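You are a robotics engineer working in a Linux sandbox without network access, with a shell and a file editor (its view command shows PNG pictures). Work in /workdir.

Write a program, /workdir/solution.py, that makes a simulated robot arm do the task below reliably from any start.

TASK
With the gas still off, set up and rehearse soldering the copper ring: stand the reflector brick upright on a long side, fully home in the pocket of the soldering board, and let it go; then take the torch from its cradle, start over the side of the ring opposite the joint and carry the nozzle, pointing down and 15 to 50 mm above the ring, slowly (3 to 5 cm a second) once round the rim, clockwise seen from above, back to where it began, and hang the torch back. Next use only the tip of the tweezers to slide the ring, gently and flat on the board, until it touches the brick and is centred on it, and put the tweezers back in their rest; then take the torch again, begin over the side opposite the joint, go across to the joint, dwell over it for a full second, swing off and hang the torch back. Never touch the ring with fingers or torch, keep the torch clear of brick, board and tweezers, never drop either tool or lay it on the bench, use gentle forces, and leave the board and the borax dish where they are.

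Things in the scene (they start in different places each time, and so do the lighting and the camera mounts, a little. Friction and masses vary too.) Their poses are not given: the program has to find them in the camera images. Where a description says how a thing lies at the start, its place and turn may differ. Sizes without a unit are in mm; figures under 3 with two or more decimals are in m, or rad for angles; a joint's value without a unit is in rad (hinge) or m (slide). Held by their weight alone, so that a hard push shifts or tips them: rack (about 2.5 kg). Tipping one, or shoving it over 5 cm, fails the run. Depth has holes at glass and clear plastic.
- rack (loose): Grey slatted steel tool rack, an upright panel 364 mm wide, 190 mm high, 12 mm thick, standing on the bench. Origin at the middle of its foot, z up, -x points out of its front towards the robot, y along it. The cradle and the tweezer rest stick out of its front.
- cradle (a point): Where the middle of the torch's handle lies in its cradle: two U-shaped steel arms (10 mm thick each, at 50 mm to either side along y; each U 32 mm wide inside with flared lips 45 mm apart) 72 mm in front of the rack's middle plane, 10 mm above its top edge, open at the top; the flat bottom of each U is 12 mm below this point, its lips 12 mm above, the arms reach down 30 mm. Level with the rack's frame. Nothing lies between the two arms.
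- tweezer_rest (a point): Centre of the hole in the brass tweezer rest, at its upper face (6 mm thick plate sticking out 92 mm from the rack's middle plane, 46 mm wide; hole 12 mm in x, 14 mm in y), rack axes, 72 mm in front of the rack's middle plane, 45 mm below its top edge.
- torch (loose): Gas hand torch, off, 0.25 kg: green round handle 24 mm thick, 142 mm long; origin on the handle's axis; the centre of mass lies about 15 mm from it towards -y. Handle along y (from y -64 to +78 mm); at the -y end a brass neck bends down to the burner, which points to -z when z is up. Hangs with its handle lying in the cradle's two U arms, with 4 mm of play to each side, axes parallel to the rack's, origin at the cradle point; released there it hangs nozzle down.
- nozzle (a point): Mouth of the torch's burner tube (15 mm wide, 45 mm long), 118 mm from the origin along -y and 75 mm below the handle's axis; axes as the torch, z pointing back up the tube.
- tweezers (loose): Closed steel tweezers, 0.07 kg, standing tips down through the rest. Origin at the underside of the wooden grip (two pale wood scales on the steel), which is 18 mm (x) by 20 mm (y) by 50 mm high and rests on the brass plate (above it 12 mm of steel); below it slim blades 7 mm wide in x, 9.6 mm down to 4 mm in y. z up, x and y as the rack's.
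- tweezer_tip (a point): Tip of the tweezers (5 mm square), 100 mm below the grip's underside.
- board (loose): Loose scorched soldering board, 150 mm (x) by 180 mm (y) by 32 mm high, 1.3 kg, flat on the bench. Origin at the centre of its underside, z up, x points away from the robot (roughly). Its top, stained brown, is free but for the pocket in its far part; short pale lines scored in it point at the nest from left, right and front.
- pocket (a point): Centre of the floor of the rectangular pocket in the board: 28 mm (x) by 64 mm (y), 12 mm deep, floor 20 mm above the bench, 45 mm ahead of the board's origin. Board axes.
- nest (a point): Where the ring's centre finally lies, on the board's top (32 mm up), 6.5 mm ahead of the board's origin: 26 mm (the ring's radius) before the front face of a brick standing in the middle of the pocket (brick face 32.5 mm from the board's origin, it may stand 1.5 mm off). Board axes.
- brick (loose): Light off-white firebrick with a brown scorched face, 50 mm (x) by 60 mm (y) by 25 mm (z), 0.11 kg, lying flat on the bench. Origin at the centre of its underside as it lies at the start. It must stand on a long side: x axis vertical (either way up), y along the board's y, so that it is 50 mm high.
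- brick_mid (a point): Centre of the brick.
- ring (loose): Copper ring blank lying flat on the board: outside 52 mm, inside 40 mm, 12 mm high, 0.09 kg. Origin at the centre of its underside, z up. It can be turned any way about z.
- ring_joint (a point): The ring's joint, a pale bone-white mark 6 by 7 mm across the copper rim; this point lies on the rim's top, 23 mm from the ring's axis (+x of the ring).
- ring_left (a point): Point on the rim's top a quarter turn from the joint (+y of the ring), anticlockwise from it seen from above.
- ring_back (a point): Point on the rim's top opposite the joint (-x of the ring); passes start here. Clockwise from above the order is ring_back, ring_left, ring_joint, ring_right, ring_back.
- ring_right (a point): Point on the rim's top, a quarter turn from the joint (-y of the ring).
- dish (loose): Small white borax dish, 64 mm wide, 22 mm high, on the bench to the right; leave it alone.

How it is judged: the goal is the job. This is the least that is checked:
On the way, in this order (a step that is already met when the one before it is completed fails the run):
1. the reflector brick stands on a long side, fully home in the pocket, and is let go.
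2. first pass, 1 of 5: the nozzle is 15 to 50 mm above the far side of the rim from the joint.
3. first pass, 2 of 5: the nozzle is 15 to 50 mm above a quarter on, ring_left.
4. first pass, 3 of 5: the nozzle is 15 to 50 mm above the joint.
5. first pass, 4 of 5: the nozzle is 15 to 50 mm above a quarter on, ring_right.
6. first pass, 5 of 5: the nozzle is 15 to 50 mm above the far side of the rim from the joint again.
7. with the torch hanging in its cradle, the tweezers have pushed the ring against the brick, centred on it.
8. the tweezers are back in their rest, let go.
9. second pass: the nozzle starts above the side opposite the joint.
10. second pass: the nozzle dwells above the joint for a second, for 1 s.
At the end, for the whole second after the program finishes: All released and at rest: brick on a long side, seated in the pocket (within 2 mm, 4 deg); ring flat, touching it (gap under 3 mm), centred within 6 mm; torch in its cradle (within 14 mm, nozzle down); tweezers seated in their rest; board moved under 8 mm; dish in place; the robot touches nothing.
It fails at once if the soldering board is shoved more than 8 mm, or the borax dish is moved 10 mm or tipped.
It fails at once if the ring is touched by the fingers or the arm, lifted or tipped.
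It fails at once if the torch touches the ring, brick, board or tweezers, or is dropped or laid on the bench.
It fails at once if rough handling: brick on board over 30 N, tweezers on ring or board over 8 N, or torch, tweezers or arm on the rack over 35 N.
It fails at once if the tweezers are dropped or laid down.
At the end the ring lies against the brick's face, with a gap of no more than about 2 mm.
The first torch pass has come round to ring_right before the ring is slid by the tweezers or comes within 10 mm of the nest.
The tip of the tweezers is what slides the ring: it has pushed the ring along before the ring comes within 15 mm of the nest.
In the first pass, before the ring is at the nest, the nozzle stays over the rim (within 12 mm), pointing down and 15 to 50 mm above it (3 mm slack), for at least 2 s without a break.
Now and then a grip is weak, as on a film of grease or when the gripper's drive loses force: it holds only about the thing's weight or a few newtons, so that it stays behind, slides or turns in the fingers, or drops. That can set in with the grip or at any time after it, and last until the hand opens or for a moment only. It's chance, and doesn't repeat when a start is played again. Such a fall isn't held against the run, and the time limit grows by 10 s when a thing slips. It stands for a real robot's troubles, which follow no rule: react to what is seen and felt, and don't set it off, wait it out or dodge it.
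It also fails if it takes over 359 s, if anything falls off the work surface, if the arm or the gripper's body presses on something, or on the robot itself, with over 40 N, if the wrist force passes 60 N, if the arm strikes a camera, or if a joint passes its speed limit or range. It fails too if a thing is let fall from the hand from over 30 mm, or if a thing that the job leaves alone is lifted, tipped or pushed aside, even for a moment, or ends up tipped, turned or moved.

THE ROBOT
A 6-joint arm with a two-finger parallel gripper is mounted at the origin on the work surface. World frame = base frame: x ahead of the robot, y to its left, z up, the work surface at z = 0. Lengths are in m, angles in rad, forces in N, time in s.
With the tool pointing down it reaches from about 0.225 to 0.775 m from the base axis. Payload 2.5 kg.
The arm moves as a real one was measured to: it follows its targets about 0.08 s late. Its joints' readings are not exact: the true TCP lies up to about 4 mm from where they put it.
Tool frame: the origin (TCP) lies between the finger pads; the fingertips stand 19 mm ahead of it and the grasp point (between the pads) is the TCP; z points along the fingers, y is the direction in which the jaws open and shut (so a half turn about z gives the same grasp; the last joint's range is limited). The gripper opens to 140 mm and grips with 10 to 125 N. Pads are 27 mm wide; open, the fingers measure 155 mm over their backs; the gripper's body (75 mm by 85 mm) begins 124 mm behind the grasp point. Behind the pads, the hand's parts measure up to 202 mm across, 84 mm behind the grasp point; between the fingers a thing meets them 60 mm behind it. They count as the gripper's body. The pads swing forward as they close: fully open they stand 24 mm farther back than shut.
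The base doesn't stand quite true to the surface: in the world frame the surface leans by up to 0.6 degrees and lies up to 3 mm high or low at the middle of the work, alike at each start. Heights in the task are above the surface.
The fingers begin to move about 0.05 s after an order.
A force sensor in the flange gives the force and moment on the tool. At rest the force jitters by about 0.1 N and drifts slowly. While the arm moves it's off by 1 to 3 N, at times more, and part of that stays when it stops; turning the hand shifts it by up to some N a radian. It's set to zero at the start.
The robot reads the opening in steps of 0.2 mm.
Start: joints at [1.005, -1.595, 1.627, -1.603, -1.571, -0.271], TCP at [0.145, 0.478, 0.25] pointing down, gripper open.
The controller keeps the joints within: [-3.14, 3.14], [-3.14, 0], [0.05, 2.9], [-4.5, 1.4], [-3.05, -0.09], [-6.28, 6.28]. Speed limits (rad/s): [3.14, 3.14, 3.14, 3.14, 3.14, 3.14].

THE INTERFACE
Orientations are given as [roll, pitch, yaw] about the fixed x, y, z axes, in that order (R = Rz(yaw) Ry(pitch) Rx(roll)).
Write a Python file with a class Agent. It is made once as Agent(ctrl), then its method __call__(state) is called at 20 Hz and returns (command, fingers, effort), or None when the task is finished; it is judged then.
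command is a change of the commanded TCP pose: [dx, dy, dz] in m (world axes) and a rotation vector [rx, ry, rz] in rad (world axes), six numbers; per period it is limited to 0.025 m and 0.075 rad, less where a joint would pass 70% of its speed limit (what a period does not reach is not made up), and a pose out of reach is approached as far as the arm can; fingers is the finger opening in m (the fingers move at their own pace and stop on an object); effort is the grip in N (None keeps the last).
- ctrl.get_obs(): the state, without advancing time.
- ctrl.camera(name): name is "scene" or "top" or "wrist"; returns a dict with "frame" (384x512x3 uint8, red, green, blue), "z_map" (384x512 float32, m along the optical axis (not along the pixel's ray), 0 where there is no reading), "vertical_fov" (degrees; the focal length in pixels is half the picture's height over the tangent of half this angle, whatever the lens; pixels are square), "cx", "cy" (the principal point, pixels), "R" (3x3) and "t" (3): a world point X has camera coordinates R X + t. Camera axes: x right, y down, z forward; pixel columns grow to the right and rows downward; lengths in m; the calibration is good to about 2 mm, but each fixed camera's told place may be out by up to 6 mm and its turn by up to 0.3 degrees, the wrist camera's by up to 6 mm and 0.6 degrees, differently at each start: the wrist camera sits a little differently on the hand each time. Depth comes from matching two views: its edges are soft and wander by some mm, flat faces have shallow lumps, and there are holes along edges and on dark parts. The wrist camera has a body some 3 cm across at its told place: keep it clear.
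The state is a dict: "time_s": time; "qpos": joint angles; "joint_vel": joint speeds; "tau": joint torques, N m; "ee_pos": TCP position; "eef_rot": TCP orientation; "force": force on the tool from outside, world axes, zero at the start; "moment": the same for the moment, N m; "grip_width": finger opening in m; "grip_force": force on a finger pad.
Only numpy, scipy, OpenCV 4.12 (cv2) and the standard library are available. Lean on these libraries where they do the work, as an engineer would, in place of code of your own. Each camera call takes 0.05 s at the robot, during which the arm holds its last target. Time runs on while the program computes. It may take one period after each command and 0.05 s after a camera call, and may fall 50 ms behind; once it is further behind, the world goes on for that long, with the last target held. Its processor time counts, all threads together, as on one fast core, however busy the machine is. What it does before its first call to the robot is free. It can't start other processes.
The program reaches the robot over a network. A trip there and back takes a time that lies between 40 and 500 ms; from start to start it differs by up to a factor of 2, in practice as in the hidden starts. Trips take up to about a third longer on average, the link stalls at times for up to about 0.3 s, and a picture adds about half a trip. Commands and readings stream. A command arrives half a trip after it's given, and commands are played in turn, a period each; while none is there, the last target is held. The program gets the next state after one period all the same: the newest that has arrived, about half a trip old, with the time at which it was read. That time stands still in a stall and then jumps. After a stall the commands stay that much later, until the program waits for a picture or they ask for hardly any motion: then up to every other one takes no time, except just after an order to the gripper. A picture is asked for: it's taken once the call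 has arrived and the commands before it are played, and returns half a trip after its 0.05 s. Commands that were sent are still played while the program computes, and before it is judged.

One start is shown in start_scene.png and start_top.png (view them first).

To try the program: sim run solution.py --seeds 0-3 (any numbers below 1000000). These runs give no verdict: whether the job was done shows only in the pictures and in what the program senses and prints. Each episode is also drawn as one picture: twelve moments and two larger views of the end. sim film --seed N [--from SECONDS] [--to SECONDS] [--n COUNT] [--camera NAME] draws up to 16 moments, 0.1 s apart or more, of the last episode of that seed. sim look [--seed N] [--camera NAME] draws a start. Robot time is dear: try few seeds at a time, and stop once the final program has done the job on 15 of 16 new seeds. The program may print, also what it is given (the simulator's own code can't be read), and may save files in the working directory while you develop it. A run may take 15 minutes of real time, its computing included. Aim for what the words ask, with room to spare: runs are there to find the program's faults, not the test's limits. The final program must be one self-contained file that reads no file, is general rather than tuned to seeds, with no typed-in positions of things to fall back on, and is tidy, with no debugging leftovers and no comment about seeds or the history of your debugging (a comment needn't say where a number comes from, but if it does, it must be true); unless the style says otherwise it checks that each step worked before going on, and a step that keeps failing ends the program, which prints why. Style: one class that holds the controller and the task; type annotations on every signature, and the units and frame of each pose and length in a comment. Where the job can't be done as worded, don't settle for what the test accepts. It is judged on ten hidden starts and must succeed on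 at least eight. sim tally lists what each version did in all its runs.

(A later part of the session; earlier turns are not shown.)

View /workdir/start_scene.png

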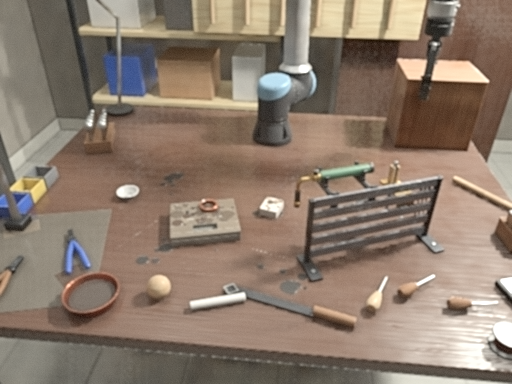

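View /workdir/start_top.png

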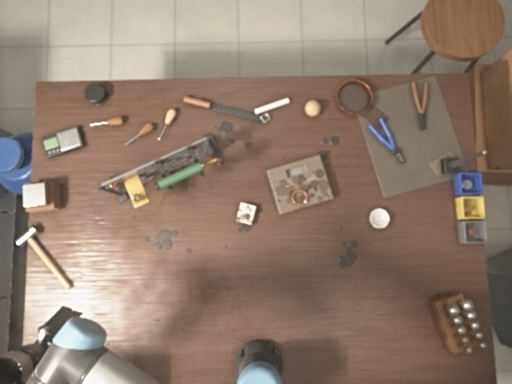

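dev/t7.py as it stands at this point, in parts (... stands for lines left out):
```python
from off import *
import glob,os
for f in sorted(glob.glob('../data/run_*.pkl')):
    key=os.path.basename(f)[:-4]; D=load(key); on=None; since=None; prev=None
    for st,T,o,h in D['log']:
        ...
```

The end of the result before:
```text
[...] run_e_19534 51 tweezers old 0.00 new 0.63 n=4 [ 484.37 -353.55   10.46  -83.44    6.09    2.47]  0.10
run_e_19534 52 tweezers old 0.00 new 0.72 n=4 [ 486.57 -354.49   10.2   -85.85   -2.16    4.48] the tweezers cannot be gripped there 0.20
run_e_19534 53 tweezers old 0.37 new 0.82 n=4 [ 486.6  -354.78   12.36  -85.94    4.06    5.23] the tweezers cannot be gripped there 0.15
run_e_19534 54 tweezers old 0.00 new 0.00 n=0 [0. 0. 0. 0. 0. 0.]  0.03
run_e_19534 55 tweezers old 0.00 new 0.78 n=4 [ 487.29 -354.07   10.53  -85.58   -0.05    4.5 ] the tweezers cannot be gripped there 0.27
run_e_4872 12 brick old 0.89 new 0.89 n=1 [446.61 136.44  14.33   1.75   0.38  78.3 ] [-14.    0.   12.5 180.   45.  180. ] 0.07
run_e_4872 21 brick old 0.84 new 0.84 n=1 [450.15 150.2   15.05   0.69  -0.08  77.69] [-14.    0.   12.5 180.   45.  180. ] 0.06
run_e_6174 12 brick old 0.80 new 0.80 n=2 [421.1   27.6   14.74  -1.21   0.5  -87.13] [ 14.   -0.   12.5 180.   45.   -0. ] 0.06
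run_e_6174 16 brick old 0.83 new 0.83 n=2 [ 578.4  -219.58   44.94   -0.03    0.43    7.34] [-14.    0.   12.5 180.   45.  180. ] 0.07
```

```bash
cd /workdir/dev && python - <<'E'
from ed import Ed
with Ed() as rep:
    s=open('/workdir/solution.py').read()
    a=s.index('    def _best_fit'); b=s.index('    def _sunk')
    rep(s[a:b],'''    def _best_fit(self, view: View, name: str, guesses: list[Pose],
                  axes: list[Array] | None = None) -> tuple[Pose, float]:
        """Of the fits from `guesses` (world), the pose (world) that explains most, and its support.
        The first guess is the likeliest, and wins a close contest."""
        best, best_rank = (np.eye(4), 0.0), (False, False, -np.inf)
        for index, guess in enumerate(guesses):
            if not self._sunk(name, guess, 0.02):
                pose, support, score = self._fit(view, name, guess, axes)
                rank = (support >= self.FOUND.get(name, 0), support >= self.TRACKED, score * (1 if index else 1.2))
                if support and rank > best_rank and not self._sunk(name, pose, 0.006):
                    best, best_rank = (pose, support), rank
        return best

''')
    rep('''for step in range(-count, count + 1)]''','''for step in sorted(range(-count, count + 1), key=abs)]''')
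    a=s.index('    def _set_fingers'); b=s.index('    # ------------------------------------------------------------------ room')
    rep(s[a:b],'''    def _set_fingers(self, opening: float) -> Steps:
        """Order an opening (m) and wait until the fingers have moved and stopped."""
        self.opening = opening
        deadline, start = self.state["time_s"] + 2.0, self.state["grip_width"]  # s, m
        while self.state["time_s"] < deadline and abs(self.state["grip_width"] - start) < min(abs(opening - start) / 2, 0.003):
            yield from self._tick(self.target)
        yield from self._await_fingers()

    def _await_fingers(self) -> Steps:
        for _ in range(12):
            width = self.state["grip_width"]  # m
            yield from self._wait(0.18)
            if abs(self.state["grip_width"] - width) < 0.0003:
                return

''')
    rep('''        self.held_width, self.watch_force = None, False
        yield from self._settle()
''','''        self.held_width, self.watch_force = None, False
        yield from self._settle()
        yield from self._await_fingers()
''')
    rep('''        self.tool_in_use = self.watch_force = False
        if not self._over_holder():''','''        self.tool_in_use, self.watch_force = False, self._firm()
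        if not self._over_holder():''')
    rep('''stages = [(0.103, 0.02), (0.096, 0.005), (0.004, 0.04), (-0.001, 0.004)]  # m above home, m/s''',
        '''stages = [(0.103, 0.02), (0.096, 0.005), (0.07, 0.03), (0.004, 0.012), (-0.001, 0.004)]  # m above home, m/s''')
    rep('''            firm = (self.state["grip_force"] > 0.7 * self.effort
                    and self._shift(self.held, self.as_gripped, self.in_hand) < self.SLIP)
            if firm and (self.held == "brick" or self.tool_in_use):''','''            sound = self._firm() and self._shift(self.held, self.as_gripped, self.in_hand) < self.SLIP
            if sound and (self.held == "brick" or self.tool_in_use):''')
    rep('''    def _over_holder(self)''','''    def _firm(self) -> bool:
        """Whether the pads press about as hard as ordered."""
        return bool(self.state["grip_force"] > 0.7 * self.effort)

    def _over_holder(self)''')
    rep('''        for side, bite, lean, turn in product((1, -1), (0.0065, 0.004), np.radians([45, 60, 72]), range(4)):''',
        '''        for side, along, bite, lean, turn in product((1, -1), (0.030, 0.042, 0.015), (0.0065, 0.004),
                                                     np.radians([45, 60, 72]), range(4)):''')
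    rep('''self._hand((offset, 0, 0.030), np.pi''','''self._hand((offset, 0, along), np.pi''')
E
python t8.py | grep "e_19534\|c_16060"; python t6.py >/dev/null; grep -n "watch_force" ../solution.py
```

```text
run_c_16060 12 brick old 0.81 new 0.81 n=1 [460.78 111.21  14.89  -1.45   1.45 -73.54] [ 14.   -0.   12.5 180.   45.   -0. ] 0.09
run_c_16060 32 tweezers old 0.79 new 0.76 n=4 [502.09  75.33  11.78  85.64  -0.66  10.02] [   0.     16.48   30.   -180.    -45.    -90.  ] 0.13
run_e_19534 12 brick old 0.85 new 0.85 n=1 [448.79  65.84  14.64  -1.     0.15 -79.55] [ 14.   -0.   12.5 180.   45.   -0. ] 0.05
run_e_19534 14 brick old 0.88 new 0.88 n=2 [509.17  40.26  13.38  -0.81   0.57 -74.08] [ 14.   -0.   12.5 180.   45.   -0. ] 0.06
run_e_19534 36 tweezers old 0.00 new 0.51 n=4 [ 483.41 -304.77   14.27   92.45    2.91    1.79]  0.10
run_e_19534 37 tweezers old 0.00 new 0.74 n=4 [ 486.61 -354.47   10.05  -85.84   -2.26    4.47] the tweezers cannot be gripped there 0.19
run_e_19534 38 tweezers old 0.00 new 0.85 n=4 [ 486.56 -356.07   12.15  -85.75    4.49    5.25] [  -0.    -18.98   42.   -180.    -45.     90.  ] 0.17
run_e_19534 39 tweezers old 0.00 new 0.00 n=0 [0. 0. 0. 0. 0. 0.]  0.03
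run_e_19534 40 tweezers old 0.00 new 0.56 n=4 [ 486.31 -353.68   10.16  -84.52    5.92    5.36]  0.10
run_e_19534 41 tweezers old 0.00 new 0.72 n=4 [ 486.7  -354.84   11.15  -86.05    2.87    4.89] [  -0.    -18.98   42.   -180.    -45.     90.  ] 0.21
run_e_19534 42 tweezers old 0.00 new 0.71 n=4 [ 486.71 -354.02    9.81  -85.6    -2.52    4.46] the tweezers cannot be gripped there 0.19
run_e_19534 43 tweezers old 0.38 new 0.85 n=4 [ 486.55 -355.47   12.15  -85.91    4.27    5.18] the tweezers cannot be gripped there 0.25
run_e_19534 44 tweezers old 0.00 new 0.08 n=4 [ 520.42 -205.55   20.03   81.43   53.5   -96.07]  0.10
run_e_19534 45 tweezers old 0.00 new 0.79 n=4 [ 487.3  -353.99   10.71  -85.82   -0.29    4.51] the tweezers cannot be gripped there 0.18
run_e_19534 46 tweezers old 0.00 new 0.68 n=4 [ 486.74 -355.15   11.15  -86.63    2.69    4.91] [  -0.    -18.98   42.   -180.    -45.     90.  ] 0.13
run_e_19534 47 tweezers old 0.00 new 0.67 n=4 [ 486.66 -354.45   10.26  -86.07   -2.83    4.38]  0.11
run_e_19534 48 tweezers old 0.39 new 0.84 n=4 [ 486.55 -355.87   11.92  -85.9     4.11    5.15] [  -0.    -18.98   42.   -180.    -45.     90.  ] 0.16
run_e_19534 49 tweezers old 0.00 new 0.00 n=0 [0. 0. 0. 0. 0. 0.]  0.03
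run_e_19534 50 tweezers old 0.00 new 0.62 n=4 [ 487.05 -353.58   10.35  -84.47    0.88    4.47]  0.09
run_e_19534 51 tweezers old 0.00 new 0.63 n=4 [ 484.37 -353.55   10.46  -83.44    6.09    2.47]  0.09
run_e_19534 52 tweezers old 0.00 new 0.72 n=4 [ 486.57 -354.49   10.2   -85.85   -2.16    4.48] the tweezers cannot be gripped there 0.18
run_e_19534 53 tweezers old 0.37 new 0.82 n=4 [ 486.6  -354.78   12.36  -85.94    4.06    5.23] [  -0.    -18.98   42.   -180.    -45.     90.  ] 0.16
run_e_19534 54 tweezers old 0.00 new 0.00 n=0 [0. 0. 0. 0. 0. 0.]  0.03
run_e_19534 55 tweezers old 0.00 new 0.78 n=4 [ 487.29 -354.07   10.53  -85.58   -0.05    4.5 ] the tweezers cannot be gripped there 0.19
94:        self.watch_force = False
188:        self.watch_force = False
360:        self.tool_in_use, self.watch_force = False, self._firm()
474:        self.held, self.held_width, self.watch_force = name, width, True
493:        self.tool_in_use = self.watch_force = False
530:        self.held_width, self.watch_force = None, False
542:                self.watch_force = True
623:        if self.watch_force and self.state["grip_force"] < 0.4 * self.effort:
```

```bash
cd /workdir && awk 'length>120{print FILENAME":"NR": "length}' solution.py | wc -l; wc -l solution.py; cd dev; cat > speed.py <<'E'
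from off import *
import glob,os
inv=np.linalg.inv
def report(key):
    D=load(key); notes=D['notes']; L=D['log']
    for title in ('first pass: done','second pass: done'):
        t1=next((t for t,x in notes if x==title),None)
        if t1 is None: continue
        f=[f for f in D['fits'] if f[8]<t1-3 and f[1]=='torch' and f[5]=='torch'][-1]; ih=inv(f[6])@f[2]; ring=f[7]['ring']
        rows=[];last=-1
        for st,T,o,h in L:
            if f[8]<st['time_s']<t1 and st['time_s']>last:
                last=st['time_s']; P=A._pose(st['ee_pos'],Rot.from_euler('xyz',st['eef_rot']).as_rotvec()); N=inv(ring)@P@ih; rows.append(np.r_[last,A._apply(N,A.NOZZLE)*1000-(0,0,12),np.degrees(np.arccos(N[2,2]))])
        r=np.array(rows); low=r[r[:,3]<40]; v=np.linalg.norm(np.diff(low[:,1:3],axis=0),axis=1)/np.diff(low[:,0]); 
        if title[0]=='f':
            ang=np.unwrap(np.arctan2(low[:,2],low[:,1])); mv=(abs(ang-ang[0])>.15)&(abs(ang-ang[-1])>.15); m=low[mv]; vv=v[mv[1:]]
            print(key,'pass1 turn %.0f deg, r %.1f-%.1f, h %.1f-%.1f tilt %.1f, speed mean %.1f pct5/50/95'%(np.degrees(ang[-1]-ang[0]),*np.percentile(np.hypot(m[:,1],m[:,2]),[0,100]),m[:,3].min(),m[:,3].max(),m[:,4].max(),np.linalg.norm(np.diff(m[:,1:3],axis=0),axis=1).sum()/(m[-1,0]-m[0,0])),np.percentile(vv,[0,5,50,95,100]))
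        else:
            d=low[np.hypot(low[:,1]-23,low[:,2])<3]; print(key,'pass2 dwell %.2f s h %.1f'%(d[-1,0]-d[0,0],d[:,3].mean()))
if __name__=='__main__':
    for k in sys.argv[1:] or [os.path.basename(f)[:-4] for f in sorted(glob.glob('../data/run_*.pkl'))]: report(k)
E
python speed.py
```

```text
21
1189 solution.py
run_a_16060 pass1 turn -360 deg, r 22.7-23.1, h 36.7-36.8 tilt 0.0, speed mean 40.0 pct5/50/95 [39.09 39.73 40.02 40.29 40.46]
run_a_16060 pass2 dwell 3.13 s h 36.8
run_a_6174 pass1 turn -360 deg, r 22.7-23.1, h 36.7-36.8 tilt 0.0, speed mean 38.6 pct5/50/95 [ 2.9  34.47 39.99 40.37 40.87]
run_a_6174 pass2 dwell 3.13 s h 36.8
run_b_150 pass1 turn -359 deg, r 22.7-23.2, h 36.7-36.8 tilt 0.0, speed mean 39.7 pct5/50/95 [30.32 38.89 40.   40.22 40.4 ]
run_b_19534 pass1 turn -360 deg, r 22.8-23.1, h 36.7-36.9 tilt 0.0, speed mean 40.0 pct5/50/95 [37.8  39.64 40.01 40.31 40.78]
run_b_19534 pass2 dwell 2.00 s h 36.8
run_b_4732 pass1 turn -360 deg, r 22.7-23.1, h 36.7-36.8 tilt 0.0, speed mean 39.7 pct5/50/95 [29.72 38.97 40.   40.25 40.34]
run_b_4732 pass2 dwell 1.79 s h 36.8
run_b_4872 pass1 turn -360 deg, r 22.8-23.1, h 36.7-36.8 tilt 0.0, speed mean 39.9 pct5/50/95 [36.81 39.43 40.01 40.28 40.65]
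run_b_4872 pass2 dwell 1.95 s h 36.8
run_c_16060 pass1 turn -360 deg, r 22.7-23.1, h 36.7-36.8 tilt 0.0, speed mean 40.0 pct5/50/95 [38.87 39.72 39.99 40.35 40.66]
run_c_6174 pass1 turn -360 deg, r 22.7-23.2, h 36.7-36.8 tilt 0.0, speed mean 37.8 pct5/50/95 [18.67 39.48 40.01 40.4  40.46]
run_c_6174 pass2 dwell 1.87 s h 36.7
run_d_19534 pass1 turn -360 deg, r 22.8-23.1, h 36.7-36.9 tilt 0.0, speed mean 39.9 pct5/50/95 [37.38 38.86 39.99 40.23 40.57]
run_d_19534 pass2 dwell 1.99 s h 36.8
run_d_4872 pass1 turn -360 deg, r 22.8-23.1, h 36.7-36.9 tilt 0.0, speed mean 40.0 pct5/50/95 [38.94 39.77 40.02 40.27 40.57]
run_e_16060 pass1 turn -360 deg, r 22.7-23.1, h 36.7-36.8 tilt 0.0, speed mean 40.0 pct5/50/95 [38.74 39.72 40.01 40.23 40.95]
run_e_19534 pass1 turn -360 deg, r 22.8-23.2, h 36.7-36.9 tilt 0.0, speed mean 39.3 pct5/50/95 [19.14 36.82 39.99 40.4  40.78]
run_e_4872 pass1 turn -360 deg, r 22.7-23.1, h 36.7-36.8 tilt 0.0, speed mean 39.9 pct5/50/95 [36.22 39.59 40.02 40.4  40.66]
```

```bash
cd /workdir/dev && cp ../solution.py sol_before_tidy.py && python - <<'E'
from ed import Ed
with Ed() as rep:
    s=open('/workdir/solution.py').read()
    def block(a,b,new): rep(s[s.index(a):s.index(b)],new)
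    rep('''Units are m, rad, N and s, except that part drawings are in mm where a comment says so.
A pose is a 4x4 matrix that maps the frame of a thing into the frame its comment names.
''','''Units are m, rad, N and s, except that part drawings are in mm where a comment says so.
A pose is a 4x4 matrix (m) that maps the frame of a thing into the frame its comment names;
a number written into a call has the unit and frame that the called method states.
''')
    rep('''Frames are those of the task, except that the brick's origin is its centre.
''','''Frames are those of the task, except that the brick's origin is its centre; "tool frame" is the TCP's.
''')
    rep('''               "tweezers": np.array([-0.072, 0.090, 0.145])}''','''               "tweezers": np.array([-0.072, 0.090, 0.145])}  # m, rack frame''')
    rep('''        "torch": [((0, 7, 0), (24, 142, 24)), ((0, -93, 5), (16, 58, 28)), ((0, -118, -37), (15, 15, 76))],''',
        '''        "torch": [((0, 7, 0), (24, 142, 24)), ((0, -93, 5), (16, 58, 28)), ((0, -118, -37), (15, 15, 76))],''')
    rep('''        self.watch_force = False
        self.picked_at''','''        self.watch_force = False  # whether a fading grip force counts as trouble
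        self.picked_at''')
    rep('''        self.as_gripped = np.eye(4)  # the same when the fingers closed''','''        self.as_gripped = np.eye(4)  # the held thing when the fingers closed, tool frame''')
    rep('''        for height, turn in ((0.19, np.pi / 2), (0.12, np.pi / 2), (0.12, 0.0), (0.12, -np.pi / 2)):
            yield from self._travel(self.poses["board"] @ self._hand((0, 0, height), turn))''',
'''        for height, turn in ((0.19, 90), (0.12, 90), (0.12, 0), (0.12, -90)):  # m and degrees, board frame
            yield from self._travel(self.poses["board"] @ self._hand((0, 0, height), np.radians(turn)))''')
    rep('''self._measure_bench(top) > 0.01, 20))
''','''self._measure_bench(top) > 0.01, 20))  # m, world
''')
    rep('''        torch = self._level(self._guess_handle(view))
''','''        torch = self._level(self._guess_handle(view))  # world
''')
    rep('''            yield from self._search("brick", self.poses["brick"][:3, 3] if "brick" in self.poses else 0.87 * between)
            self.fixtures = self.fixtures[self._gaps(self.fixtures, self._hull("brick", self.poses["brick"])) > 0.025]
            if norm((inv(self.poses["board"]) @ self.poses["brick"])[:3, 3] - self.SEAT) > 0.004:
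''','''            yield from self._search("brick", self.poses["brick"][:3, 3] if "brick" in self.poses else 0.87 * between)
            brick = self.poses["brick"]  # world
            self.fixtures = self.fixtures[self._gaps(self.fixtures, self._hull("brick", brick)) > 0.025]
            if norm((inv(self.poses["board"]) @ brick)[:3, 3] - self.SEAT) > 0.004:
''')
    rep('''    def _insert_brick(self) -> Steps:
''','''    def _insert_brick(self) -> Steps:
        """Aim at the pocket, lower the brick until it meets the floor, and let go."""
''')
    rep('''        for shift in (0.0, 0.05, -0.04):  # m; another viewpoint moves the glints on the copper
            yield from self._travel(self.poses["board"] @ self._hand((-0.06 + shift, 0, 0.125), 0.0))''',
'''        for x in (-0.06, -0.01, -0.10):  # m, board frame; another viewpoint moves the glints on the copper
            yield from self._travel(self.poses["board"] @ self._hand((x, 0, 0.125), 0.0))''')
    block('    def _first_pass','    def _slide_ring','''    def _first_pass(self) -> Steps:
        """Once round the rim, clockwise from the side opposite the joint."""
        yield from self._view_board()
        yield from self._take("torch")
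        angles = np.linspace(np.pi, -np.pi, round(2 * np.pi * self.RING_RIM / self.PASS_SPEED / self.PERIOD) + 1)
        yield from self._sweep(self.RING_RIM * np.c_[np.cos(angles), np.sin(angles)])
        yield from self._move(self._raised(self.target, 0.04), 0.08)
        yield from self._check_hold()  # the pass counts only if the torch sat still in the hand

    def _second_pass(self) -> Steps:
        """Across the ring to the joint, dwell there, and swing off."""
        yield from self._view_board()
        if self.held != "torch" and not self._ring_home(0.0018):
            yield from self._slide_ring()
            yield from self._stow()
            yield from self._view_board()
        yield from self._take("torch")
        count = round(2 * self.RING_RIM / self.PASS_SPEED / self.PERIOD) + 1
        yield from self._sweep(np.linspace((-self.RING_RIM, 0), (self.RING_RIM, 0), count))
        yield from self._wait(self.DWELL)
        swing = self.poses["board"][:3, :3] @ (-0.07, 0.04, 0.04)  # m, world
        yield from self._move(self._pose(swing) @ self.target, 0.12)
        yield from self._check_hold()

    def _sweep(self, path: Array) -> Steps:
        """Bring the nozzle straight down over the start of `path` (m, x and y, ring frame)
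        and follow it at a point a period."""
        yield from self._travel(self._raised(self._nozzle_over(path[0]), 0.035))
        yield from self._check_hold()
        goals = np.array([self._nozzle_over(place) for place in path])  # TCP poses, world
        yield from self._move(goals[0], 0.06)
        yield from self._settle()
        for goal in goals[1:]:
            yield from self._tick(goal)
            if norm(goals[:, :3, 3] - self.state["ee_pos"], axis=1).min() > 0.004:
                raise RuntimeError("the nozzle left its path")
        yield from self._settle()
        if self._apart(self._tcp(), goals[-1])[0] > 0.002:
            raise RuntimeError("the nozzle did not reach the end of its path")

    def _nozzle_over(self, place: Array) -> Pose:
        """TCP pose (world) with the nozzle pointing down over `place` (m, x and y, ring frame)."""
        nozzle = self.poses["board"] @ self._pose(turn=(0, 0, np.pi / 2))  # world; handle towards the robot
        nozzle[:3, 3] = self._apply(self.poses["ring"], (*place, self.RING_HEIGHT + self.NOZZLE_HEIGHT))
        return self._carrying(nozzle @ self._pose(-self.NOZZLE))

''')
    rep('''            ring, nest = self._ring_and_nest()
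            last =''','''            ring, nest = self._ring_and_nest()  # m, board frame
            last =''')
    rep('''            yield from self._creep([(self._tip_at(ring + way * (reach - 0.004), self.TIP_HEIGHT), 0.02),
                                    (self._tip_at(aim + way * reach, self.TIP_HEIGHT), 0.004 if last else 0.012)], 3.0)
''','''            near_wall, pushed = (self._tip_at(place, self.TIP_HEIGHT)  # TCP poses, world
                                 for place in (ring + way * (reach - 0.004), aim + way * reach))
            yield from self._creep([(near_wall, 0.02), (pushed, 0.004 if last else 0.012)], 3.0)
''')
    rep('''        to_board = inv(self.poses["board"])
        ring, brick = (to_board @ self.poses["ring"])[:2, 3], (to_board @ self.poses["seated brick"])[:2, 3]
''','''        ring, brick = ((inv(self.poses["board"]) @ self.poses[name])[:2, 3]  # m, board frame
                       for name in ("ring", "seated brick"))
''')
    rep('''        ring, nest = self._ring_and_nest()
        return bool''','''        ring, nest = self._ring_and_nest()  # m, board frame
        return bool''')
    rep('''        return float(self._apply(inv(self.poses["board"]) @ self.target @ self.in_hand, self.TIP)[2] - self.BOARD_TOP)''',
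'''        tip = self._apply(inv(self.poses["board"]) @ self.target @ self.in_hand, self.TIP)  # m, board frame
        return float(tip[2] - self.BOARD_TOP)''')
    rep('''        yield from self._travel(self._home(tool) @ self._hand((0, 0.01, 0.075 if tool == "torch" else 0.11), -np.pi / 2))
''','''        height = 0.075 if tool == "torch" else 0.11  # m above the holder
        yield from self._travel(self._home(tool) @ self._hand((0, 0.01, height), -np.pi / 2))
''')
    rep('''        if tool == "torch":
            pose, support = self._best_fit(view, tool, [
                guess for y in (0, -0.012, 0.012) for guess in self._rolled(tool, self._home(tool) @ self._pose((0, y, 0)), 1.6)])
''','''        home = self._home(tool)  # world
        if tool == "torch":
            guesses = [guess for y in (0, -0.012, 0.012)  # world; y in m along the cradle
                       for guess in self._rolled(tool, home @ self._pose((0, y, 0)), 1.6)]
            pose, support = self._best_fit(view, tool, guesses)  # world
''')
    rep('''            points = self._apply(inv(self._home(tool)), view.points).reshape(-1, 3)  # m, from the rest
''','''            points = self._apply(inv(home), view.points).reshape(-1, 3)  # m, frame of the rest
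''')
    rep('''            top = np.percentile(head[:, 2], 95)
            centre = np.median(head[head[:, 2] > top - 0.005, :2], axis=0)
            before = inv(self._home(tool)) @ self.poses[tool]
''','''            top = np.percentile(head[:, 2], 95)  # m, frame of the rest
            centre = np.median(head[head[:, 2] > top - 0.005, :2], axis=0)  # m, frame of the rest
            before = inv(home) @ self.poses[tool]  # frame of the rest
''')
    rep('''            pose = self._home(tool) @ self._pose((*centre, max(top - 0.062, 0.0)), (0, 0, turned * np.pi / 2))''',
        '''            pose = home @ self._pose((*centre, max(top - 0.062, 0.0)), (0, 0, turned * np.pi / 2))  # world''')
    rep('''self.CLEAR[tool])
            yield''','''self.CLEAR[tool])  # world
            yield''')
    rep('''        goal, up = self._carrying(self._placing(tool, self.in_hand)), self.poses["rack"][:3, 2]
''','''        goal = self._carrying(self._placing(tool, self.in_hand))  # TCP pose, world
        up = self.poses["rack"][:3, 2]  # unit vector, world
''')
    rep('''self.target @ self.in_hand)[2]  # m
        yield from self._move(self._pose(up''','''self.target @ self.in_hand)[2]  # m above home
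        yield from self._move(self._pose(up''')
    rep('''self.target @ self.in_hand)[2]  # m
        if short''','''self.target @ self.in_hand)[2]  # m above home
        if short''')
    rep('''self._pose(self.SEAT, (0, np.pi / 2, 0))
''','''self._pose(self.SEAT, (0, np.pi / 2, 0))  # world
''')
    rep('''        obstacles = self._obstacles(name)
        for pose in options:''','''        obstacles = self._obstacles(name)  # m, world
        for pose in options:  # world''')
    rep('''        """The turns that leave a box as it is."""''','''        """The turns (poses in its own frame) that leave a box as it is."""''')
    block('    def _grasps','    def _choose_grasp','''    def _grasps(self, name: str) -> list[Pose]:
        """TCP poses in the frame of the thing, the best first."""
        pose = self.poses[name]  # world
        if name == "brick":
            # Near an upper edge, so that the pads clear the bench and later the board; away from the rack.
            slants = [self._hand((x, 0, z), np.pi, -np.radians(lean)) for x, z, lean in (  # m, m, degrees; brick frame
                (-0.014, 0.0125, 45), (-0.014, 0.015, 45), (-0.014, 0.014, 35), (-0.014, 0.014, 55),
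                (-0.019, 0.012, 45), (-0.014, 0.005, 70), (-0.012, 0.0, 90), (-0.014, 0.012, 25))]
            flips = sorted(self._flips(), key=lambda flip: -norm(
                self._apply(pose @ flip @ slants[0], (0, 0, -0.2)) - self.poses["rack"][:3, 3]))
            return [flip @ slant for group in (slants[:2], slants[2:]) for flip in flips for slant in group]
        if name == "torch":
            top = np.arctan2(pose[2, 0], pose[2, 2])  # rad about the handle, from its z axis to straight up
            options = np.array(list(product(
                (-0.008, 0.002, 0.010, 0.012),  # m above the handle's axis
                (-0.015, 0.0, -0.027, 0.02, -0.04),  # m along it, torch frame
                (0, 0.25, -0.25),  # rad of roll about it
                (0, 0.35, -0.35, 0.7, -0.7),  # rad of lean along it
                (-1, 1))))  # camera towards the burner or away
            costs = abs(options - (-0.008, -0.015, 0, 0, -1)) @ (10, 20, 3, 1, 0.4)
            return [self._pose(turn=(0, top + roll, 0)) @ self._hand((0, along, height), side * np.pi / 2, lean)
                    for height, along, roll, lean, side in options[np.argsort(costs)]]
        grasps = [self._hand((0, 0, 0.030), yaw) for yaw in np.pi * np.array([-0.5, 0, 0.5, 1])]  # tweezers frame
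        # Lying tweezers are gripped at a slant, `along` m up their grip,
        # with the pads' lowest corner `bite` m past their axis.
        for side, along, bite, lean, turn in product((1, -1), (0.030, 0.042, 0.015), (0.0065, 0.004),
                                                     np.radians([45, 60, 72]), range(4)):
            offset = 0.019 * np.sin(lean) + 0.0135 * np.cos(lean) - bite  # m from their axis
            grasps.append(self._pose(turn=(0, 0, turn * np.pi / 2))
                          @ self._hand((offset, 0, along), np.pi * (side > 0), side * lean))
        return grasps

''')
    rep('''self._obstacles(name), self.clutter])
''','''self._obstacles(name), self.clutter])  # m, world
''')
    rep('''        grasp = self._choose_grasp(name)
        in_holder''','''        grasp = self._choose_grasp(name)  # TCP pose, frame of the thing
        in_holder''')
    rep('''                rough = self.poses[name]
''','''                rough = self.poses[name]  # world
''')
    rep('''                if self._shift(name, rough, self.poses[name]) < 0.015 and self._feasible(before(0.0), name, self._obstacles(name)):
''','''                if (self._shift(name, rough, self.poses[name]) < 0.015
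                        and self._feasible(before(0.0), name, self._obstacles(name))):
''')
    rep('''        width = self.state["grip_width"]
        if abs''','''        width = self.state["grip_width"]  # m
        if abs''')
    rep('''    def _let_go(self) -> None:
''','''    def _let_go(self) -> None:
        """Note that the hand is empty, and where the thing was last."""
''')
    block('        name, before = self.held, view.tcp @ self.in_hand','        if support < self.TRACKED:\n            raise RuntimeError(f"the {name} cannot be made out','''        name, before = self.held, view.tcp @ self.in_hand  # world
        axes = [view.tcp[:3, 1]] + ([before[:3, 1]] if name == "torch" else [])  # unit vectors, world
        pose, support = self._best_fit(view, name, [before, self._raised(before, -0.008)], axes)  # world
        if support < (0.8 if name == "torch" else 0.75) or self._shift(name, before, pose) > 0.004:
            guesses = [view.tcp @ self._pose((0, 0, slide), (0, turn, 0)) @ self.in_hand  # world
                       for slide in (0, 0.008, 0.016, 0.026)  # m, tool frame
                       for turn in np.radians([0, 7, -7, 15, -15, 25, -25, 40, -40, 60, -60])]
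            guesses += self._rolled(name, pose if support else before, np.pi)
            pose, support = self._best_fit(view, name, guesses, axes)
''')
    rep('''        before = self.in_hand
''','''        before = self.in_hand  # tool frame
''')
    rep('''        return self.held in self.HOLDERS and norm(self._from_home(self.held, self.target @ self.in_hand)[:2]) < 0.03''',
        '''        return self.held in self.HOLDERS and norm(self._from_home(self.held, self.target @ self.in_hand)[:2]) < 0.03''')
    rep('''            lift = self.poses["rack"][:3, 2] * max(self.CLEAR[self.held] - self._from_home(self.held, pose)[2], 0.0)
        else:
            lift = self.UP * max(0.08 - self._lowest(self._hull(self.held, pose)), 0.0)
        yield from self._move(self._pose(lift) @ self.target, 0.1)''','''            up, lift = self.poses["rack"][:3, 2], self.CLEAR[self.held] - self._from_home(self.held, pose)[2]  # m
        else:
            up, lift = self.UP, 0.08 - self._lowest(self._hull(self.held, pose))  # m
        yield from self._move(self._pose(up * max(lift, 0.0)) @ self.target, 0.1)''')
    rep('''max(lying - hanging, 0.0) + 0.001)
''','''max(lying - hanging, 0.0) + 0.001)  # TCP pose, world
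''')
    block('            places = [near[:2]','            raise RuntimeError(f"the {name} cannot be found")','''            places = list(near[:2] + np.array([(0, 0), (-0.13, 0), (0.12, 0), (0, 0.17), (0, -0.17)]))  # m, world
            for _ in range(len(places)):
                place = places.pop(0)  # m, world
                hand = place - (0.07, 0)  # m, world; puts the camera rather than the fingers there
                hand *= np.clip(norm(hand), 0.3, 0.68) / norm(hand)
                yield from self._travel(self._hand((*hand, 0.26), 0.0))
                view = yield from self._look()
                strays = self._strays(view)
                pose, support = self._best_fit(view, name, self._guess_loose(view, name, strays))  # world
                whole = self._in_frame(view, self._project(view, self._apply(pose, self.shells[name]))[0]).all()
                if support >= self.FOUND[name] and whole:
                    self.poses[name] = pose
                    points = np.vstack(self._blobs(view, strays, 100) + [self.clutter])[::3]  # m, world
                    self.clutter = points[(points[:, 2] < 0.06) & (self._gaps(points, self._hull(name, pose)) > 0.008)]
                    return
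                if support >= self.TRACKED and norm(pose[:2, 3] - place) > 0.03:
                    places.insert(0, pose[:2, 3])
''')
    rep('''.T).as_rotvec()
        command = np.r_[goal[:3, 3] - self.target[:3, 3], turn]
''','''.T).as_rotvec()  # rad, world
        command = np.r_[goal[:3, 3] - self.target[:3, 3], turn]  # m and rad, world
''')
    rep('''            distance, angle = self._apart(self._tcp(), self.target)
''','''            distance, angle = self._apart(self._tcp(), self.target)  # m, rad
''')
    rep('''[0.25])[0])
''','''[0.25])[0])  # m, rad
''')
    rep('''        distance, angle = self._extent(self.target, goal)
''','''        distance, angle = self._extent(self.target, goal)  # m, rad
''')
    rep('''        seconds = max(1.5 * distance / speed, 1.5 * angle / 1.2, np.sqrt(6 * distance / 0.8), np.sqrt(6 * angle / 3.0))
''','''        seconds = max(1.5 * distance / speed, 1.5 * angle / 1.2,  # at most 1.2 rad/s
                      np.sqrt(6 * distance / 0.8), np.sqrt(6 * angle / 3.0))  # at most 0.8 m/s^2 and 3 rad/s^2
''')
    rep('''        start, goal = self.target, stages[-1][0]
        way = goal[:3, 3] - start[:3, 3]
''','''        start, goal = self.target, stages[-1][0]  # TCP poses, world
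        way = goal[:3, 3] - start[:3, 3]  # m, world
''')
    rep('''        path = [start]
''','''        path = [start]  # TCP poses, world
''')
    rep('''        free = start
''','''        free = start  # last TCP pose (world) without contact
''')
    block('        obstacles = self._obstacles(self.held)','        for pose in best:','''        obstacles = self._obstacles(self.held)  # m, world
        levels = np.arange(min(self.target[2, 3], goal[2, 3]) + 0.04, 0.45, 0.05)  # m, world
        routes = [[goal]] + [[self._raised(end, max(level - end[2, 3], 0.0)) for end in (self.target, goal)] + [goal]
                             for level in levels]  # TCP poses, world
        opening = max(self.opening, self.WIDTH.get(self.held, 0.0))  # m
        best, least = routes[0], np.inf
        for route in routes:
            legs = [(start, end, *self._extent(start, end)) for start, end in zip([self.target] + route, route)]
            cost = sum(2 * distance for _, _, distance, _ in legs)
            for start, end, distance, angle in legs:
                if cost < least:
                    shares = np.linspace(0, 1, int(distance / 0.02 + angle / 0.2) + 2)[1:]
                    for pose in self._between(start, end, shares):
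                        boxes = self._hand_boxes(pose, opening)
                        boxes += self._hull(self.held, pose @ self.in_hand) if self.held else []
                        gap = min(self._gaps(obstacles, boxes).min(), self._lowest(boxes) - 0.01)  # m
                        cost += 10 * max(1 - gap / 0.025, 0.0) ** 4
            if cost < least:
                best, least = route, cost
''')
    rep('''        deadline, start = self.state["time_s"] + 2.0, self.state["grip_width"]  # s, m
        while self.state["time_s"] < deadline and abs(self.state["grip_width"] - start) < min(abs(opening - start) / 2, 0.003):
''','''        deadline, start = self.state["time_s"] + 2.0, self.state["grip_width"]  # s, m
        under_way = min(abs(opening - start) / 2, 0.003)  # m
        while self.state["time_s"] < deadline and abs(self.state["grip_width"] - start) < under_way:
''')
    rep('''    def _await_fingers(self) -> Steps:
''','''    def _await_fingers(self) -> Steps:
        """Wait until the fingers stand still."""
''')
    rep('''        return [(pose @ self._pose(np.divide(centre, 1000)), np.divide(size, 2000)) for centre, size in self.HULLS[name]]''',
'''        return [(pose @ self._pose(np.divide(centre, 1000)), np.divide(size, 2000))
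                for centre, size in self.HULLS[name]]''')
    rep('''** 2.4  # the pads stand back as they open''','''** 2.4  # m, tool frame; the pads stand back as they open''')
    rep('''    def _known_boxes(self) -> list[tuple[Pose, Array]]:
''','''    def _known_boxes(self) -> list[tuple[Pose, Array]]:
        """Placed boxes of all known things."""
''')
    rep('''        way = [tcp, self._raised(tcp, 0.03), tcp @ self._pose((0, 0, -0.055)), tcp @ self._pose((0, 0, -0.11))]
        return all(self._reachable(pose) for pose in way[:3]) and all(
            self._gaps(obstacles, self._hand_boxes(pose, self.OPENING[name], self.WIDTH[name])).min() > 0.002 for pose in way)''',
'''        way = [tcp, self._raised(tcp, 0.03)] + [tcp @ self._pose((0, 0, -back)) for back in (0.055, 0.11)]  # world
        return all(self._reachable(pose) for pose in way[:3]) and all(
            self._gaps(obstacles, self._hand_boxes(pose, self.OPENING[name], self.WIDTH[name])).min() > 0.002
            for pose in way)''')
    rep('''        wrist = tcp[:3, 3] - 0.3244 * tcp[:3, 2]  # m, world; the lengths are those of the arm's links
''','''        wrist = tcp[:3, 3] - 0.3244 * tcp[:3, 2]  # m, world; the lengths here (m) are those of the arm's links
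''')
    rep('''    def _look(self) -> Generator[Array, None, View]:
''','''    def _look(self) -> Generator[Array, None, View]:
        """Come to rest and take a picture with the wrist camera."""
''')
    rep('''        camera, depth = self._told_pose(picture), picture["z_map"]
        tcp = camera @ inv(self.mount)
''','''        camera, depth = self._told_pose(picture), picture["z_map"]  # world; m
        tcp = camera @ inv(self.mount)  # world
''')
    rep('''        local = self._apply(inv(view.camera), points)
''','''        local = self._apply(inv(view.camera), points)  # m, camera frame
''')
    rep('''        corners = np.array([(x, y, self.BOARD_TOP) for x in (-0.075, 0.075) for y in (-0.09, 0.09)])  # m, board frame
''','''        corners = np.array(list(product((-0.075, 0.075), (-0.09, 0.09), [self.BOARD_TOP])))  # m, board frame
''')
    rep('''                mount = self._pose((x[0], x[1], 0), (x[2], x[3], 0)) @ self.mount_error @ self.mount
                world = np.array([self._apply(view.tcp @ mount, points * (1 + x[4])) for view, points in zip(views, seen)])
''','''                """How the corners scatter (m, world) for a shift (m), tilt (rad) and scale error `x`."""
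                mount = self._pose((x[0], x[1], 0), (x[2], x[3], 0)) @ self.mount_error @ self.mount  # tool frame
                world = np.array([self._apply(view.tcp @ mount, points * (1 + x[4]))
                                  for view, points in zip(views, seen)])
''')
    rep('''view.points).reshape(-1, 3)
        sides =''','''view.points).reshape(-1, 3)  # m, tool frame
        sides =''')
    rep('''        span = np.median(sides[1], axis=0) - np.median(sides[0], axis=0)
        self.mount_error = self._pose((0, 0, -0.0687 - np.median(ledges[:, 2])), (0, 0, span[0] / span[1])) @ self.mount_error
''','''        span = np.median(sides[1], axis=0) - np.median(sides[0], axis=0)  # m, tool frame
        shift = -0.0687 - np.median(ledges[:, 2])  # m, tool frame
        self.mount_error = self._pose((0, 0, shift), (0, 0, span[0] / span[1])) @ self.mount_error
''')
    rep('''        points = view.points
        radius = np.hypot(points[..., 0], points[..., 1])
''','''        points = view.points  # m, world
        radius = np.hypot(points[..., 0], points[..., 1])  # m from the base
''')
    rep('''        _, labels, stats, _ = cv2.connectedComponentsWithStats(cv2.medianBlur(mask.astype(np.uint8), 3), connectivity=4)
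''','''        _, labels, stats, _ = cv2.connectedComponentsWithStats(cv2.medianBlur(mask.astype(np.uint8), 3), connectivity=4)
''')
    block('        plane = self._pose(np.median(points','    def _along','''        plane = self._pose(np.median(points, axis=0), Rotation.align_vectors(normal, self.UP)[0].as_rotvec())  # world
        local = self._apply(inv(plane), points)  # m, plane frame
        centre, sides, degrees = cv2.minAreaRect((local[:, :2] * 1000).astype(np.float32))  # mm, plane frame
        angle = np.arctan(np.tan(np.radians(degrees + (90 if sides[0] > sides[1] else 0))))
        pose = plane @ self._pose((*np.divide(centre, 1000), np.median(local[:, 2])), (0, 0, angle))  # world
        return pose, np.sort(sides) / 1000

''')
    rep('''        pose = self._pose(points.mean(axis=0))
''','''        pose = self._pose(points.mean(axis=0))  # world
''')
    rep('''self._rectangle(points, self.UP)
''','''self._rectangle(points, self.UP)  # world; m
''')
    rep('''        handles = []
        for points in self._blobs(view, (green > 1.12 * red + 3) & (green > blue) & (self._measure_bench(view) > 0.008), 80):
            frame = self._along(points[abs(points[:, 2] - np.median(points[:, 2])) < 0.03])
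            local = self._apply(inv(frame), points)
''','''        mask = (green > 1.12 * red + 3) & (green > blue) & (self._measure_bench(view) > 0.008)
        handles = []
        for points in self._blobs(view, mask, 80):
            frame = self._along(points[abs(points[:, 2] - np.median(points[:, 2])) < 0.03])  # world
            local = self._apply(inv(frame), points)  # m, in that frame
''')
    rep('''        if name == "brick":  # flat or standing
''','''        # Each way to lie: the sides (m) of the upper face, and the pose of the thing in that face's frame.
        if name == "brick":  # flat or standing
''')
    rep('''            face, sides = self._largest_face(points)
''','''            face, sides = self._largest_face(points)  # world; m
''')
    rep('''        corners = np.random.default_rng(0).choice(points, (60, 3))
''','''        corners = np.random.default_rng(0).choice(points, (60, 3))  # m, world
''')
    rep('''    def _measure(self, view: View, name: str, guesses: list[Pose] | None = None, axes: list[Array] | None = None) -> None:
''','''    def _measure(self, view: View, name: str, guesses: list[Pose] | None = None,
                 axes: list[Array] | None = None) -> None:
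''')
    rep('''guesses or [self.poses[name]], axes)
''','''guesses or [self.poses[name]], axes)  # world
''')
    rep('''self._fit(view, name, guess, axes)
''','''self._fit(view, name, guess, axes)  # world
''')
    rep('''        return bool(self._apply(pose, self.models[name][:, :3])[:, 2].min() < self.bench @ (*pose[:2, 3], 1) - depth)''',
'''        lowest = self._apply(pose, self.models[name][:, :3])[:, 2].min()  # m, world
        return bool(lowest < self.bench @ (*pose[:2, 3], 1) - depth)''')
    rep('''model[:, 3:6] @ pose[:3, :3].T
''','''model[:, 3:6] @ pose[:3, :3].T  # m, world
''')
    rep('''            pivot = points[matched].mean(axis=0)
''','''            pivot = points[matched].mean(axis=0)  # m, world
''')
    rep('''            change = np.zeros(len(damping))
''','''            change = np.zeros(len(damping))  # m and rad, world
''')
    rep('''        return pose, float(min(faces, 1.3 * outline)), float(weights[matched].sum() - 2 * weights[in_sight & ~matched].sum())''',
'''        score = weights[matched].sum() - 2 * weights[in_sight & ~matched].sum()
        return pose, float(min(faces, 1.3 * outline)), float(score)''')
    rep('''        seat = self.poses["board"] @ self._pose(self.SEAT)
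''','''        seat = self.poses["board"] @ self._pose(self.SEAT)  # world
''')
    rep('''                               loss="cauchy", f_scale=0.003).x
''','''                               loss="cauchy", f_scale=0.003).x  # m, board frame
''')
    rep('''        rim = np.dstack([radii * np.cos(angles), radii * np.sin(angles), np.full(radii.shape, self.RING_HEIGHT)])
''','''        rim = np.dstack([radii * np.cos(angles), radii * np.sin(angles),
                         np.full(radii.shape, self.RING_HEIGHT)])  # m, ring frame
''')
    rep('''        paleness = np.mean([np.roll(paleness, shift) for shift in range(-8, 9)], axis=0)
''','''        paleness = uniform_filter1d(paleness, 17, mode="wrap")
''')
    rep('''from scipy.optimize''','''from scipy.ndimage import uniform_filter1d
from scipy.optimize''')
    rep('''        """Sizes in mm. The seated brick is only its top face, in the board's axes."""''',
        '''        """Drawn in mm, each in its own frame. The seated brick is only its top face, in the board's axes."""''')
    rep('''        bare = (norm(top[:, :2] - (-0.015, 0), axis=1) > 0.05) & np.any(abs(top[:, :2] - (0.045, 0)) > (0.017, 0.035), axis=1)
''','''        bare = ((norm(top[:, :2] - (-0.015, 0), axis=1) > 0.05)  # m, board frame: away from ring and pocket
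                & np.any(abs(top[:, :2] - (0.045, 0)) > (0.017, 0.035), axis=1))
''')
    rep('''        def marks(half: Array, margin: float, pitch: float) -> Array:
''','''        def marks(half: Array, margin: float, pitch: float) -> Array:
            """Points about `pitch` apart between -`half` and `half`, `margin` short of the ends (all mm)."""
''')
    rep('''        rows = [np.r_[(centre + i + j) / 1000, normal, 0, 0, 0, 0] for i in marks(a, 2.5, step) for j in marks(b, 2.5, step)]
        rows += [np.r_[(centre + i + side * other) / 1000, normal, along / norm(along), 1]
                 for along, other in ((a, b), (b, a)) for side in (-1, 1) for i in marks(along, 1.5, max(2, step / 2))]
''','''        rows = [np.r_[(centre + i + j) / 1000, normal, 0, 0, 0, 0]
                for i in marks(a, 2.5, step) for j in marks(b, 2.5, step)]
        rows += [np.r_[(centre + i + side * other) / 1000, normal, along / norm(along), 1]
                 for along, other in ((a, b), (b, a)) for side in (-1, 1) for i in marks(along, 1.5, max(2, step / 2))]
''')
    rep('''        """Box (mm)."""''','''        """Box (mm, frame of the thing)."""''')
    rep('''        """Cylinder (mm)."""''','''        """Cylinder (mm, frame of the thing)."""''')
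    rep('''        return np.c_[(centre + radius * spokes) / 1000, np.tile(axis, (count, 1)), np.cross(axis, spokes), np.ones(count)]''',
'''        places = (centre + radius * spokes) / 1000  # m, frame of the thing
        return np.c_[places, np.tile(axis, (count, 1)), np.cross(axis, spokes), np.ones(count)]''')
    rep('''        upright = self._pose(turn=-lean) @ tcp
''','''        upright = self._pose(turn=-lean) @ tcp  # world
''')
    rep('''    def _wrap(angle: float) -> float:
''','''    def _wrap(angle: float) -> float:
        """The same angle (rad) between -pi and pi."""
''')
E
cd /workdir; awk 'length>120{print NR": "length": "$0}' solution.py; python -m pyflakes solution.py 2>&1 | head; cd dev; python - <<'E'
from t5 import *
import importlib.util as u
sp=u.spec_from_file_location('old','sol_before_tidy.py'); old=u.module_from_spec(sp); sp.loader.exec_module(old)
D,a,V,name=setup('run_e_16060',22); b=old.Agent(C()); b.poses=a.poses
ga,gb=a._grasps('torch'),b._grasps('torch'); print(len(ga),len(gb),[np.allclose(x,y) for x,y in zip(ga[:12],gb[:12])])
for k in a.models: assert np.allclose(a.models[k],b.models[k])
E
```

```text
600 600 [True, True, True, True, True, True, True, False, False, True, True, True]
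```

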